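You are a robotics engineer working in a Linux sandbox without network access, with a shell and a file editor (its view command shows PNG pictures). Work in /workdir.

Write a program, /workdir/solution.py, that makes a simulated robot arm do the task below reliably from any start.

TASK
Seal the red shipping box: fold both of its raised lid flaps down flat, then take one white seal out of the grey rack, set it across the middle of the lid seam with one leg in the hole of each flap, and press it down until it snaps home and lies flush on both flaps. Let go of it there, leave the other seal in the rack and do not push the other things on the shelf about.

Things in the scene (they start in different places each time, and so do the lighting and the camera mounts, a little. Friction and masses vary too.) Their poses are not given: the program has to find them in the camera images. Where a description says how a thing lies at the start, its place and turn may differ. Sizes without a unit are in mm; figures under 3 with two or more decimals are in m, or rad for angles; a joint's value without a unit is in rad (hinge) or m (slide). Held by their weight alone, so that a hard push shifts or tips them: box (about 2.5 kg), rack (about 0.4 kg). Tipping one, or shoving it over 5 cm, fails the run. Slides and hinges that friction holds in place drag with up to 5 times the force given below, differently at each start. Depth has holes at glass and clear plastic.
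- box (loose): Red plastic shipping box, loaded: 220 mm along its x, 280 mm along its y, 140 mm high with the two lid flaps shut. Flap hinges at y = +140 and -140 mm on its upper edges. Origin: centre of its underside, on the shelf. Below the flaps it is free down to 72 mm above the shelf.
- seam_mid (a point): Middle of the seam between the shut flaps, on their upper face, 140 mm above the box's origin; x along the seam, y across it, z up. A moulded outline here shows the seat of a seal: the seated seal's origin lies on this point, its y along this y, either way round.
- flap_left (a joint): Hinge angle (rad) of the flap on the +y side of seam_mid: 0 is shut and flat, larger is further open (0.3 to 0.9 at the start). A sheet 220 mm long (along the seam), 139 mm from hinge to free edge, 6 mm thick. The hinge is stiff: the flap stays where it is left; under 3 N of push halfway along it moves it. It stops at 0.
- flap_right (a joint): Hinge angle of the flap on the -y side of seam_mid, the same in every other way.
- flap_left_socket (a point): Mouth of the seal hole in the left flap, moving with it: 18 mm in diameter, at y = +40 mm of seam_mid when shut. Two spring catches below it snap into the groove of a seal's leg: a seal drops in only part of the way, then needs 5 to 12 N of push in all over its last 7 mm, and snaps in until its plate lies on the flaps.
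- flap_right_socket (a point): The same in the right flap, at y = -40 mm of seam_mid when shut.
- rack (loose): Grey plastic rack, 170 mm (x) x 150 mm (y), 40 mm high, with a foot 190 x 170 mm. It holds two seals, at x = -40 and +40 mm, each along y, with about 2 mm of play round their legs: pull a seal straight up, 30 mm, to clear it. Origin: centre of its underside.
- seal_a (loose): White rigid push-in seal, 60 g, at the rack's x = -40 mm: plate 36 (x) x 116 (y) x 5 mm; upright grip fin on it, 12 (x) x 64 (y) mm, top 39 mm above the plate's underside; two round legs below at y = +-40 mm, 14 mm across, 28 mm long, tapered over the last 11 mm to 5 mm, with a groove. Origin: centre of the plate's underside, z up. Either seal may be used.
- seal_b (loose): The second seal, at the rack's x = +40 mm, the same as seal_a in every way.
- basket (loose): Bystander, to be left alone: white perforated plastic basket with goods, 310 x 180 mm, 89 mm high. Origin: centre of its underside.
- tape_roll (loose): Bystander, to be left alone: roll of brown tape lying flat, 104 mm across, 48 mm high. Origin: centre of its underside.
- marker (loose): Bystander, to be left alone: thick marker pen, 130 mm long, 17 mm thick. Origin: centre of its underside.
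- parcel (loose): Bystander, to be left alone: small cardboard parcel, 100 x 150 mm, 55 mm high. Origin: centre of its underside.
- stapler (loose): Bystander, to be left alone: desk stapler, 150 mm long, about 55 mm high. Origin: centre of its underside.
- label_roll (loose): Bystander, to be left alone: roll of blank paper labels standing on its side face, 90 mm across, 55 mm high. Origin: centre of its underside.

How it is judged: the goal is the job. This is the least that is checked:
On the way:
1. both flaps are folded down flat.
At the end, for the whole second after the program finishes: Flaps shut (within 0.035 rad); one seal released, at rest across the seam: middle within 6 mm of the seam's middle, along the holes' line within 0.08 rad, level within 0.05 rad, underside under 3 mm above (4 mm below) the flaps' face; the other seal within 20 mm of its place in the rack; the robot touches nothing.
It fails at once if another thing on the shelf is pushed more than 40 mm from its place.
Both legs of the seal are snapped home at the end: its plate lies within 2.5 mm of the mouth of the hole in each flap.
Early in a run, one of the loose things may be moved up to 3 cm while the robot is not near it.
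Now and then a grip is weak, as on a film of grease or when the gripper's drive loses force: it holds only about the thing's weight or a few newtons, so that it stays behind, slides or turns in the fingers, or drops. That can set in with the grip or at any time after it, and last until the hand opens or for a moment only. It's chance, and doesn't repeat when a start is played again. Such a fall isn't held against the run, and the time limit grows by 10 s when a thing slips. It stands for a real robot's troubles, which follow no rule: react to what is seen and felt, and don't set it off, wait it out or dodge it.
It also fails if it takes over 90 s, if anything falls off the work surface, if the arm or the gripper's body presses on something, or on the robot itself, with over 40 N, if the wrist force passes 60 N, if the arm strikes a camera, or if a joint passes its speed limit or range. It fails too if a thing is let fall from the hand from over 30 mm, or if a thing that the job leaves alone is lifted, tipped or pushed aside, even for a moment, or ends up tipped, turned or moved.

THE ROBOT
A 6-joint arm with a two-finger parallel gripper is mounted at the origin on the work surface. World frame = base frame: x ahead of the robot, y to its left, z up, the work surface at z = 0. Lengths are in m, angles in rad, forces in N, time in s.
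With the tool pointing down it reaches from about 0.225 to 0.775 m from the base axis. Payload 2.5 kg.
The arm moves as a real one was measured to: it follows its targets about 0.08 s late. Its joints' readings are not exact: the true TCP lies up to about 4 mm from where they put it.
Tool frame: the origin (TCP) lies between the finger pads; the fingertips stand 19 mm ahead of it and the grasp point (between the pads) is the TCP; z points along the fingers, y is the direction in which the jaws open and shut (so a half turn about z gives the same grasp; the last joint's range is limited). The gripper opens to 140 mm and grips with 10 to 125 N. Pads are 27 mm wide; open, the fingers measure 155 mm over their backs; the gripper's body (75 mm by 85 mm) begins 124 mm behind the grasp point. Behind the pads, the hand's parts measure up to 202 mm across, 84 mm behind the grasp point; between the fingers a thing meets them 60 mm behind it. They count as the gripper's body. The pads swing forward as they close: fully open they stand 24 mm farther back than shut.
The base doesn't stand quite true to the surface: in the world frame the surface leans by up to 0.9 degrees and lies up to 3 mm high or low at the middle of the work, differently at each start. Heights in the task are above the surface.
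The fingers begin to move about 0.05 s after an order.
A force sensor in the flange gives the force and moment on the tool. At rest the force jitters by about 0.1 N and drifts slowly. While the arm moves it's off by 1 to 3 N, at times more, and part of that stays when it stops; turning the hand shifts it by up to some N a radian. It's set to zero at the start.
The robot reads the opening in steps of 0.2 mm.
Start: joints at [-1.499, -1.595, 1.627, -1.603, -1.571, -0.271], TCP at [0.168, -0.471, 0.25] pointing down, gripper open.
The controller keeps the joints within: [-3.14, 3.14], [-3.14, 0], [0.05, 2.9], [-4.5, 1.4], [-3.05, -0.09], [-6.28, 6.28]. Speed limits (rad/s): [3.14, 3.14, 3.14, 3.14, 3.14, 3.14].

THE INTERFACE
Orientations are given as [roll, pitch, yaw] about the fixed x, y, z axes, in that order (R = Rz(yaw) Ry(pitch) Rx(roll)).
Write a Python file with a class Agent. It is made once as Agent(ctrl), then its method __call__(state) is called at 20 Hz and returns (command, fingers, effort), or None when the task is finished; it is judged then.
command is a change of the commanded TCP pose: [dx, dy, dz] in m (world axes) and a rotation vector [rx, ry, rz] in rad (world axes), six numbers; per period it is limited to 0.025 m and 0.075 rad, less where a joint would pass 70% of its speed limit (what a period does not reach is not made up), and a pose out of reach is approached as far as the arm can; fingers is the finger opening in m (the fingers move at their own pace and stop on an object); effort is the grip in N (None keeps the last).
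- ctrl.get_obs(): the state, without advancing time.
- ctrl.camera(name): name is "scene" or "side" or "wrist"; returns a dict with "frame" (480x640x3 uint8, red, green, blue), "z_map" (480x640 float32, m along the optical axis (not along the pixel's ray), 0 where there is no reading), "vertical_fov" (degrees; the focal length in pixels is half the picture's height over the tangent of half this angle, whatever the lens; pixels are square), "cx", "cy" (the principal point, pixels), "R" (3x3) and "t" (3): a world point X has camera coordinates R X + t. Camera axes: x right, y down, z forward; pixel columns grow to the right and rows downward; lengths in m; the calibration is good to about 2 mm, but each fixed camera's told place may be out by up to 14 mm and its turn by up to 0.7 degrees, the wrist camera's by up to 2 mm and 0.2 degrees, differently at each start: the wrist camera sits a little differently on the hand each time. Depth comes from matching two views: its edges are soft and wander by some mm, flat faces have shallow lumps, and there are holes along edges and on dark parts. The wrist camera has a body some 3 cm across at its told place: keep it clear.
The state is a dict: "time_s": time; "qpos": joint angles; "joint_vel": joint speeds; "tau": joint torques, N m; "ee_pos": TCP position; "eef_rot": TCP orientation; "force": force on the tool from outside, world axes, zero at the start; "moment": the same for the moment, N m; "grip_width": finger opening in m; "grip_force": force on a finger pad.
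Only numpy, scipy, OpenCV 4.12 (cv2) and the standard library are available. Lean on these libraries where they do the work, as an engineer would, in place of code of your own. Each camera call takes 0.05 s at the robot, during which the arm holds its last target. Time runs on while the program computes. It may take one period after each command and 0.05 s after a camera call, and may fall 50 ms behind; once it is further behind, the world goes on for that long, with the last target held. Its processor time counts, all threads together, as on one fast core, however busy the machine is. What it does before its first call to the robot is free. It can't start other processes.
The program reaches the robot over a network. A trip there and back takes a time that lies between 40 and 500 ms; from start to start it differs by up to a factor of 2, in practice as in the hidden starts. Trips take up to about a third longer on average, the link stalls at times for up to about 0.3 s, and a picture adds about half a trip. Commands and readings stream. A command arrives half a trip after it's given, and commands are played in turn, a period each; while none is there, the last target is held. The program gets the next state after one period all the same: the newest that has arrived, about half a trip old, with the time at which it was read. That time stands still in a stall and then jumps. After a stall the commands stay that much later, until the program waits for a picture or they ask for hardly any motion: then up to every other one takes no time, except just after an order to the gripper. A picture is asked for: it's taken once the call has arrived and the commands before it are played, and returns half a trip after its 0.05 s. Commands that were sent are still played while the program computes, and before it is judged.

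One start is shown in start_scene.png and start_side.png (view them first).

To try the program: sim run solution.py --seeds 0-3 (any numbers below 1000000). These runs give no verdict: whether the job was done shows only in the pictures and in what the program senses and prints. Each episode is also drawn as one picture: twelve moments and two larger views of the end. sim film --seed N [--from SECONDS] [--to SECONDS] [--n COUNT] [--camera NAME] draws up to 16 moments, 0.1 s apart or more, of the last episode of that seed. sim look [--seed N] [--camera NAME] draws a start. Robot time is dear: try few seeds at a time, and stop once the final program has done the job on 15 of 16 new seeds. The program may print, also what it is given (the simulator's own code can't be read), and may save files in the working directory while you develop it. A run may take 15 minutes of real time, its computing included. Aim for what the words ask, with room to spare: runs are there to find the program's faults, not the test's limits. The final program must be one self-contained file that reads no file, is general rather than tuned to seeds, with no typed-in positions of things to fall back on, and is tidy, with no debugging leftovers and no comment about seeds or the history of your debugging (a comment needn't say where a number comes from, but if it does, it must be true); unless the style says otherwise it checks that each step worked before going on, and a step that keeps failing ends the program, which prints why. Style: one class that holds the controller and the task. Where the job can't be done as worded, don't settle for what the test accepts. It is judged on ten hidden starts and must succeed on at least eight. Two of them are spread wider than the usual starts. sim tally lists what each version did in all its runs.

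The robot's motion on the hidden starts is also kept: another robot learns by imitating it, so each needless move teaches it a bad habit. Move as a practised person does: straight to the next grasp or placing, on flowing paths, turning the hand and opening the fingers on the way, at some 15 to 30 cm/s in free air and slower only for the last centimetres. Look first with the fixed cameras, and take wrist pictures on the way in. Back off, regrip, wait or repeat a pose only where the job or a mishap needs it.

View /workdir/start_scene.png

View /workdir/start_side.png

```bash
cd /workdir; ls -la; sim --help; sim run --help; sim look --help; sim film --help; python -c "import numpy,scipy,cv2;print(numpy.__version__,scipy.__version__,cv2.__version__)"; nproc; python -c "import matplotlib"
```

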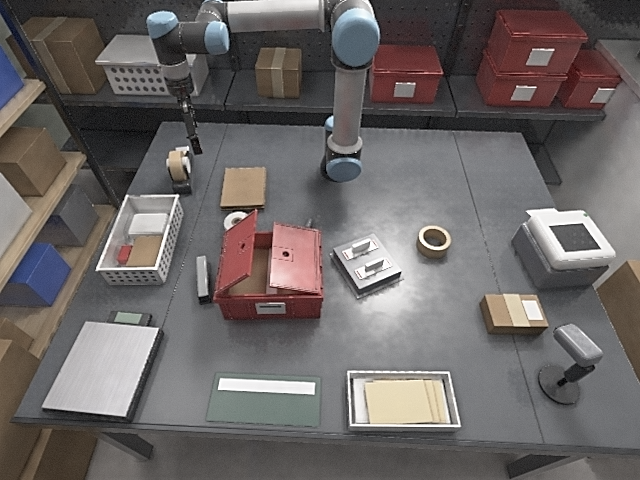

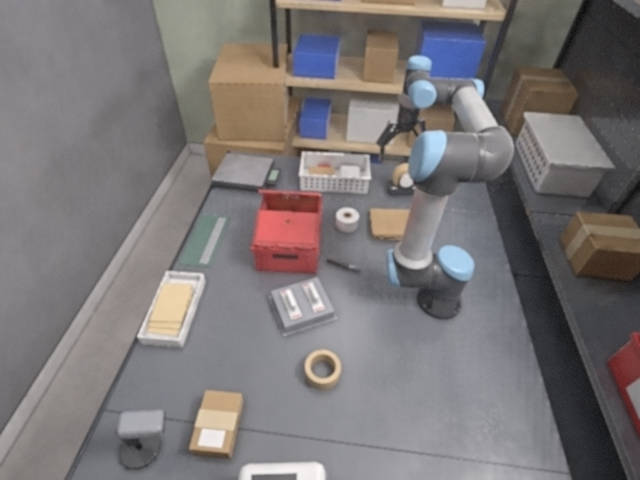

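```text
total 844
drwxr-xr-x  3 agent agent   4096 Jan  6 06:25 .
drwxr-xr-x 23 root  root    4096 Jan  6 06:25 ..
drwxr-xr-x  2 agent agent   4096 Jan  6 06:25 pics
-rw-r--r--  1 agent agent 469129 Jan  1  1970 start_scene.png
-rw-r--r--  1 agent agent 378584 Jan  1  1970 start_side.png
usage: sim [-h] {run,look,film,tally} ...

positional arguments:
  {run,look,film,tally}

options:
  -h, --help            show this help message and exit
usage: sim run [-h] [--seeds SEEDS] [--film] program

positional arguments:
  program

options:
  -h, --help     show this help message and exit
  --seeds SEEDS
  --film
usage: sim look [-h] [--seed SEED] [--camera CAMERA]

options:
  -h, --help       show this help message and exit
  --seed SEED
  --camera CAMERA
usage: sim film [-h] [--seed SEED] [--from START] [--to STOP] [--n N]
                [--camera CAMERA]

options:
  -h, --help       show this help message and exit
  --seed SEED
  --from START
  --to STOP
  --n N
  --camera CAMERA
2.3.5 1.16.1 4.12.0
4
Traceback (most recent call last):
  File "<string>", line 1, in <module>
    import matplotlib
ModuleNotFoundError: No module named 'matplotlib'
```

```bash
cd /workdir; for s in 1 2 3 4 5 6; do sim look --seed $s --camera scene; done; sim look --seed 1 --camera wrist; ls pics; sim tally
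```

```text
picture: /workdir/pics/look_1.png
picture: /workdir/pics/look_2.png
picture: /workdir/pics/look_3.png
picture: /workdir/pics/look_4.png
picture: /workdir/pics/look_5.png
picture: /workdir/pics/look_6.png
picture: /workdir/pics/look_7.png
look_1.png
look_2.png
look_3.png
look_4.png
look_5.png
look_6.png
look_7.png
no runs yet
```

```bash
cd /workdir; python -c "
import cv2,numpy as np
im=[cv2.imread(f'pics/look_{i}.png') for i in range(1,7)]
print(im[0].shape)
cv2.imwrite('m.png',np.vstack([np.hstack(im[:3]),np.hstack(im[3:])]))"
```

View /workdir/m.png

View /workdir/pics/look_7.png

```text
(480, 640, 3)
```

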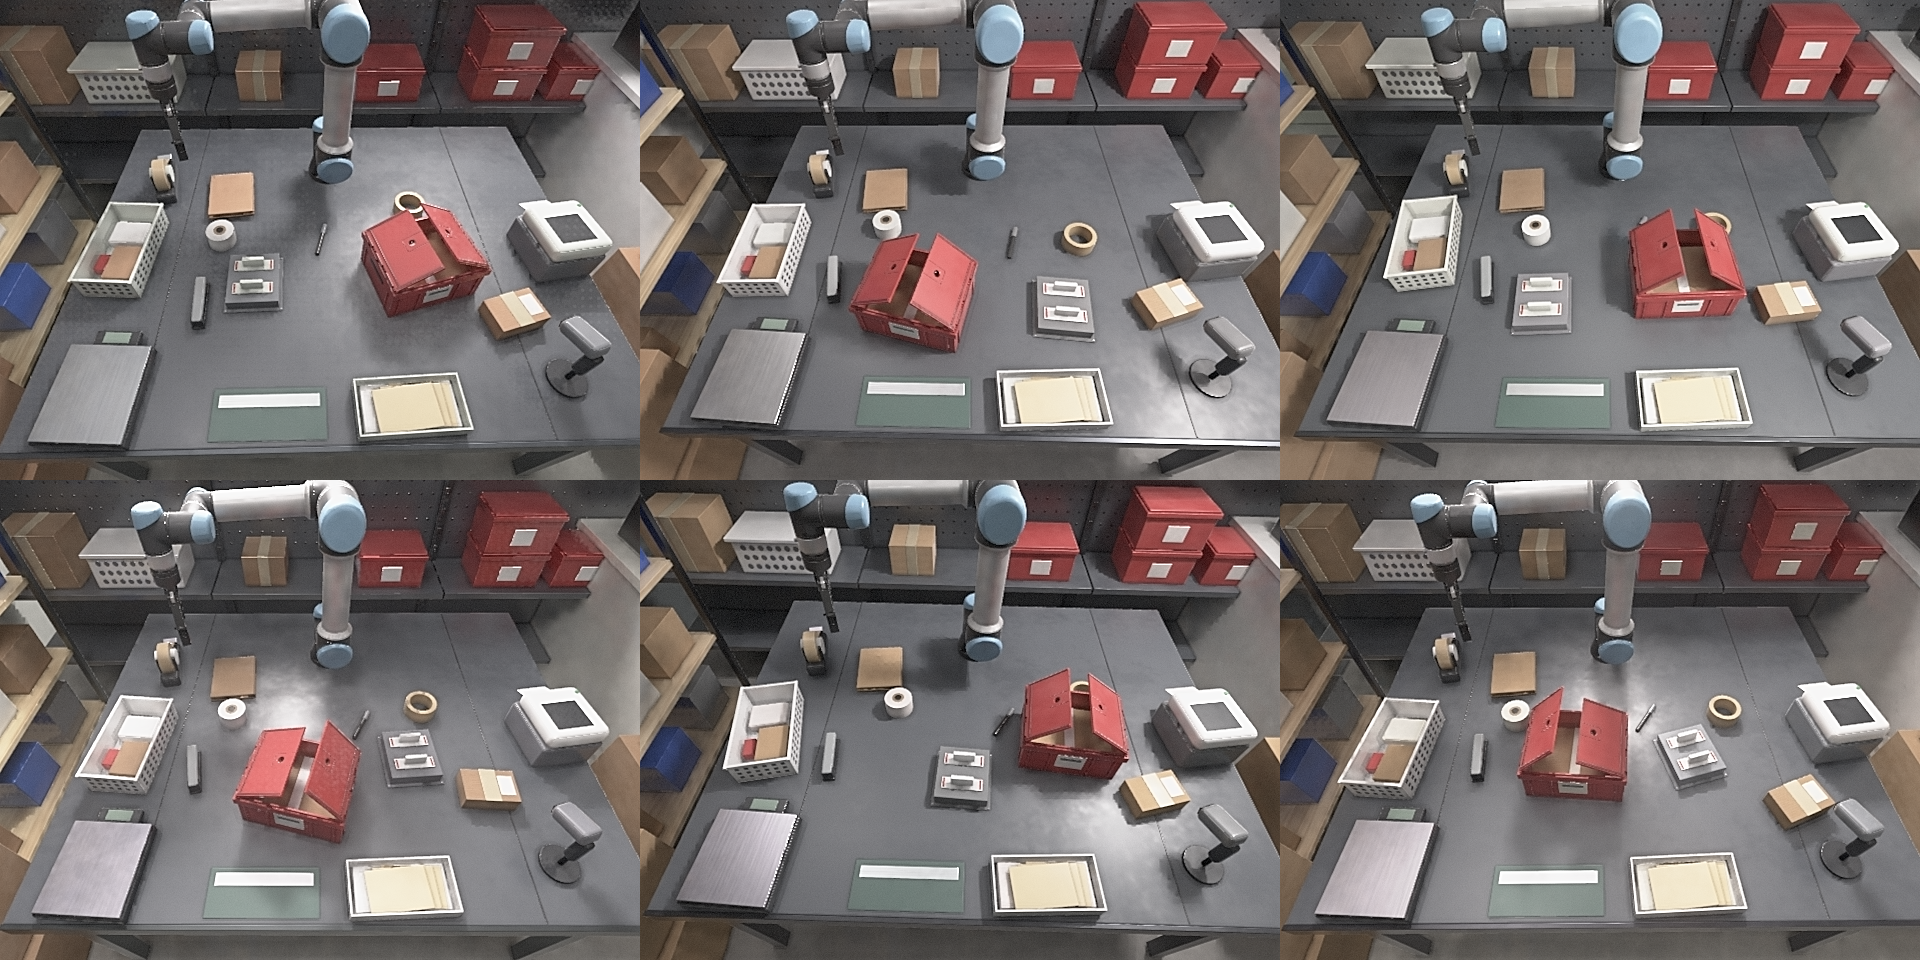

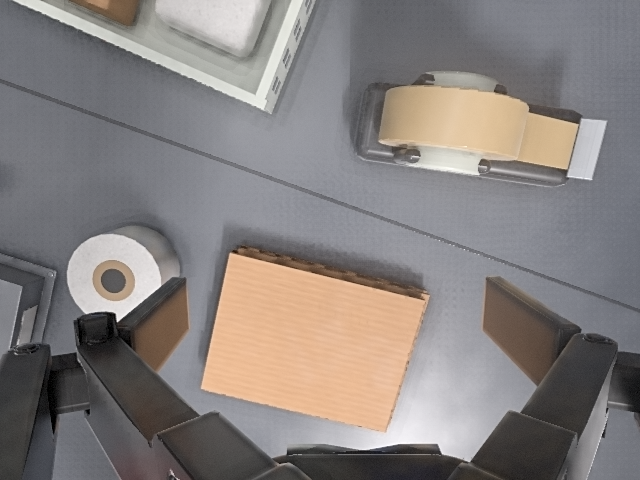

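```bash
cd /workdir; mkdir -p data; cat > probe.py <<'E'
import numpy as np, pickle, time, os
class Agent:
    def __init__(s, ctrl):
        s.c=ctrl; s.n=0
        d={'obs':ctrl.get_obs()}
        for n in ('scene','side','wrist'):
            d[n]=ctrl.camera(n); print(n, ctrl.get_obs()['time_s'])
        k=len(os.listdir('/workdir/data'))
        pickle.dump(d,open(f'/workdir/data/start{k}.pkl','wb'))
        print(k,d['obs'])
        for n in ('scene','side','wrist'): print({a:b for a,b in d[n].items() if a not in('frame','z_map')})
    def __call__(s,st):
        s.n+=1
        print(s.n,round(st['time_s'],3),np.round(st['ee_pos'],4),round(st['grip_width'],4),np.round(st['force'],2))
        if s.n>30: return None
        return [0,0,0.005 if s.n<=10 else 0,0,0,0],0.0,None
E
sim run probe.py --seeds 1-4 > o.txt; head -90 o.txt; ls data; grep -n -i -E "seed|pict" o.txt
```

```text
seed 1: ran (3.54 s, 0.07 s of it while the program computed)
  peaks (forces smoothed over 0.04 s; joint_speed as a share of its limit): {'wrist_N': 1.3, 'joint_speed': 0.09}
  printed:
    scene 0.225
    side 0.4333
    wrist 0.6333
    1 {'time_s': 0.0, 'qpos': array([-1.499304, -1.5945  ,  1.6272  , -1.6035  , -1.5708  , -0.271296]), 'joint_vel': array([-0.00041172,  0.00046269, -0.00198169, -0.00041333,  0.0017144 ,
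            0.00205408]), 'tau': array([  0.34388382, -22.64645729, -23.67688681,  -2.69178477,
             0.08551848,   0.04940326]), 'ee_pos': array([ 0.16806636, -0.47091624,  0.25019886]), 'eef_rot': array([ 3.14158813e+00, -2.55450898e-06, -1.22800800e+00]), 'force': array([0., 0., 0.]), 'moment': array([0.00776821, 0.00517851, 0.00292715]), 'grip_force': 0.0, 'grip_width': 0.14007}
    {'vertical_fov': 63.45581710685817, 'cx': 315.8502717762802, 'cy': 235.23092969391783, 'R': array([[ 0.01981042,  0.99976076,  0.00927193],
           [ 0.76189198, -0.0090907 , -0.64764031],
           [-0.64740108,  0.01989423, -0.7618898 ]]), 't': array([ 0.04496153, -0.25913093,  1.5180634 ])}
    {'vertical_fov': 62.92188088031514, 'cx': 315.05031560675906, 'cy': 242.0531799561018, 'R': array([[-9.96865839e-01, -7.91081375e-02,  6.33157638e-04],
           [-5.70390766e-02,  7.13174976e-01, -6.98661575e-01],
           [ 5.48182638e-02, -6.96507972e-01, -7.15452027e-01]]), 't': array([0.44285547, 0.17318984, 1.3610074 ])}
    {'vertical_fov': 57.26219782468942, 'cx': 315.35480174498764, 'cy': 248.58282275038374, 'R': array([[-9.41571321e-01, -3.36813652e-01, -1.04832192e-04],
           [-3.30012948e-01,  9.22497456e-01,  2.00224618e-01],
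           [-6.73416775e-02,  1.88560354e-01, -9.79750015e-01]]), 't': array([0.00989817, 0.46377398, 0.5597963 ])}
    1 0.633 [ 0.1681 -0.4709  0.2502] 0.1401 [-0.08  0.18 -0.1 ]
    2 0.683 [ 0.1681 -0.4709  0.2502] 0.1401 [ 0.28  0.3  -0.12]
    3 0.733 [ 0.1681 -0.4709  0.2502] 0.1401 [-0.04  0.08  0.05]
    4 0.783 [ 0.1681 -0.4708  0.2506] 0.1401 [-0.02  0.27 -2.04]
    5 0.825 [ 0.1681 -0.4707  0.2527] 0.132 [-0.07  0.5  -1.5 ]
    6 0.883 [ 0.1681 -0.4708  0.2575] 0.1178 [-0.23  0.58 -1.18]
    7 0.933 [ 0.1681 -0.4709  0.2623] 0.1051 [-0.67  0.78 -0.89]
    8 0.983 [ 0.1681 -0.4709  0.2673] 0.0927 [ 0.28  0.23 -0.18]
    9 1.033 [ 0.1681 -0.4709  0.2724] 0.0803 [-0.2  -0.49  0.73]
    10 1.083 [ 0.1681 -0.4709  0.2774] 0.0676 [-0.22  0.32  0.06]
    11 1.125 [ 0.1681 -0.4709  0.2815] 0.0573 [ 0.49  0.44 -0.74]
    12 1.183 [ 0.1681 -0.4709  0.2874] 0.0426 [-0.44  0.63 -0.33]
    13 1.233 [ 0.1681 -0.4709  0.2924] 0.0301 [-0.3   0.68 -0.14]
    14 1.283 [ 0.1681 -0.471   0.2972] 0.0177 [0.36 0.72 1.69]
    15 1.333 [ 0.1681 -0.4712  0.2997] 0.0051 [0.41 0.3  1.77]
    16 1.383 [ 0.1681 -0.4711  0.3003] 0.0002 [0.24 0.35 0.65]
    17 1.433 [ 0.1681 -0.471   0.3003] 0.0 [0.54 0.31 0.1 ]
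    18 1.475 [ 0.1681 -0.471   0.3002] 0.0 [0.34 0.24 0.49]
    19 1.533 [ 0.1681 -0.4709  0.3002] 0.0 [-0.04  0.15  0.56]
    20 1.583 [ 0.1681 -0.4709  0.3002] 0.0 [ 0.01 -0.04  0.55]
    21 1.633 [ 0.1681 -0.4709  0.3002] 0.0 [0.15 0.42 0.46]
    22 1.683 [ 0.1681 -0.4709  0.3002] 0.0 [ 0.09 -0.02  0.43]
    23 1.733 [ 0.1681 -0.4709  0.3002] 0.0 [0.33 0.26 0.51]
    24 1.783 [ 0.1681 -0.4709  0.3002] 0.0 [0.18 0.06 0.26]
    25 1.833 [ 0.1681 -0.4709  0.3002] 0.0 [ 0.08 -0.07  0.25]
    26 1.883 [ 0.1681 -0.4709  0.3002] 0.0 [-0.05  0.12  0.46]
    27 1.925 [ 0.1681 -0.4709  0.3002] 0.0 [ 0.06 -0.09  0.43]
    28 1.983 [ 0.1681 -0.4709  0.3002] 0.0 [0.16 0.09 0.43]
    29 2.033 [ 0.1681 -0.4709  0.3002] 0.0 [0.3  0.09 0.43]
    30 2.083 [ 0.1681 -0.4709  0.3002] 0.0 [0.25 0.28 0.44]
    31 2.133 [ 0.1681 -0.4709  0.3002] 0.0 [0.06 0.16 0.57]
seed 2: ran (3.58 s, 0.1 s of it while the program computed)
  peaks (forces smoothed over 0.04 s; joint_speed as a share of its limit): {'wrist_N': 1.43, 'joint_speed': 0.09}
  printed:
    scene 0.25
    side 0.4583
    wrist 0.6667
    0 {'time_s': 0.0, 'qpos': array([-1.499292, -1.5945  ,  1.6272  , -1.6035  , -1.5708  , -0.271296]), 'joint_vel': array([-0.00051883, -0.00085847,  0.00124445,  0.001264  ,  0.00113539,
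           -0.00186315]), 'tau': array([-1.93279450e-01, -2.22571075e+01, -2.37316972e+01, -2.72010461e+00,
            1.49535233e-03, -3.81447278e-02]), 'ee_pos': array([ 0.16807201, -0.47091422,  0.25019886]), 'eef_rot': array([ 3.14158813e+00, -2.55450898e-06, -1.22799600e+00]), 'force': array([0., 0., 0.]), 'moment': array([-0.00011925,  0.00112855,  0.00085103]), 'grip_force': 0.0, 'grip_width': 0.14007}
    {'vertical_fov': 63.45581710685817, 'cx': 315.8502717762802, 'cy': 235.23092969391783, 'R': array([[-0.02358123,  0.99971739,  0.00300936],
           [ 0.77784259,  0.02023848, -0.6281332 ],
           [-0.62801659, -0.01247134, -0.77810001]]), 't': array([ 0.08188965, -0.27014418,  1.53297845])}
    {'vertical_fov': 62.92188088031514, 'cx': 315.05031560675906, 'cy': 242.0531799561018, 'R': array([[-0.99245399, -0.12243747, -0.00664413],
           [-0.08425108,  0.7202867 , -0.68854108],
           [ 0.08908891, -0.68278557, -0.7251669 ]]), 't': array([0.46822614, 0.1894187 , 1.36918947])}
    {'vertical_fov': 57.26219782468942, 'cx': 315.35480174498764, 'cy': 248.58282275038374, 'R': array([[-9.41571292e-01, -3.36813732e-01, -1.04877214e-04],
           [-3.30013042e-01,  9.22497444e-01,  2.00224520e-01],
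           [-6.73416188e-02,  1.88560271e-01, -9.79750035e-01]]), 't': array([0.00989684, 0.46377618, 0.55979549])}
    1 0.667 [ 0.1681 -0.4709  0.2502] 0.1401 [ 0.12 -0.02 -0.11]
    2 0.717 [ 0.1681 -0.4709  0.2502] 0.1401 [-0.17  0.05 -0.38]
    3 0.758 [ 0.1681 -0.4709  0.2502] 0.1401 [-0.07 -0.08 -0.  ]
    4 0.817 [ 0.1681 -0.4708  0.2506] 0.1401 [ 0.29  0.15 -1.3 ]
    5 0.867 [ 0.168  -0.4707  0.2535] 0.1302 [ 0.13 -0.73 -1.36]
    6 0.917 [ 0.1681 -0.4708  0.2579] 0.1178 [ 0.13 -1.15 -0.71]
    7 0.967 [ 0.1681 -0.4709  0.2625] 0.1051 [-0.35 -0.19  0.51]
    8 1.017 [ 0.1681 -0.4709  0.2674] 0.0927 [ 0.54 -0.56  0.26]
    9 1.067 [ 0.1681 -0.4709  0.2724] 0.0803 [ 0.   -0.91  0.46]
    10 1.117 [ 0.1681 -0.4709  0.2774] 0.0676 [ 0.17 -0.74  0.25]
    11 1.167 [ 0.1681 -0.4709  0.2824] 0.0552 [-0.31 -0.75  0.13]
    12 1.208 [ 0.1681 -0.4709  0.2865] 0.0449 [-0.91 -0.28 -0.06]
    13 1.267 [ 0.1681 -0.4709  0.2924] 0.0301 [-0.48 -0.21 -0.45]
    14 1.317 [ 0.1681 -0.471   0.2971] 0.0177 [-0.68 -0.97  1.22]
    15 1.367 [ 0.1681 -0.4712  0.2997] 0.0051 [ 0.01 -0.48  0.49]
    16 1.417 [ 0.1681 -0.4711  0.3002] 0.0002 [ 0.78 -0.25 -0.55]
    17 1.467 [ 0.1681 -0.471   0.3003] 0.0 [ 0.72 -0.26 -0.28]
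    18 1.517 [ 0.1681 -0.471   0.3002] 0.0 [ 0.66 -0.17 -0.49]
    19 1.567 [ 0.1681 -0.4709  0.3002] 0.0 [ 0.43 -0.17 -0.45]
    20 1.608 [ 0.1681 -0.4709  0.3002] 0.0 [ 0.58 -0.43 -0.17]
    21 1.667 [ 0.1681 -0.4709  0.3002] 0.0 [ 0.36 -0.48 -0.39]
    22 1.717 [ 0.1681 -0.4709  0.3002] 0.0 [ 0.46 -0.17 -0.23]
    23 1.767 [ 0.1681 -0.4709  0.3002] 0.0 [ 0.29 -0.06 -0.31]
start0.pkl
start1.pkl
start2.pkl
start3.pkl
1:seed 1: ran (3.54 s, 0.07 s of it while the program computed)
50:seed 2: ran (3.58 s, 0.1 s of it while the program computed)
99:seed 3: ran (3.48 s)
148:seed 4: ran (3.53 s)
197:seed 1 drawn, picture: /workdir/pics/film_4_1.png
198:seed 2 drawn, picture: /workdir/pics/film_4_2.png
199:seed 3 drawn, picture: /workdir/pics/film_4_3.png
200:seed 4 drawn, picture: /workdir/pics/film_4_4.png
```

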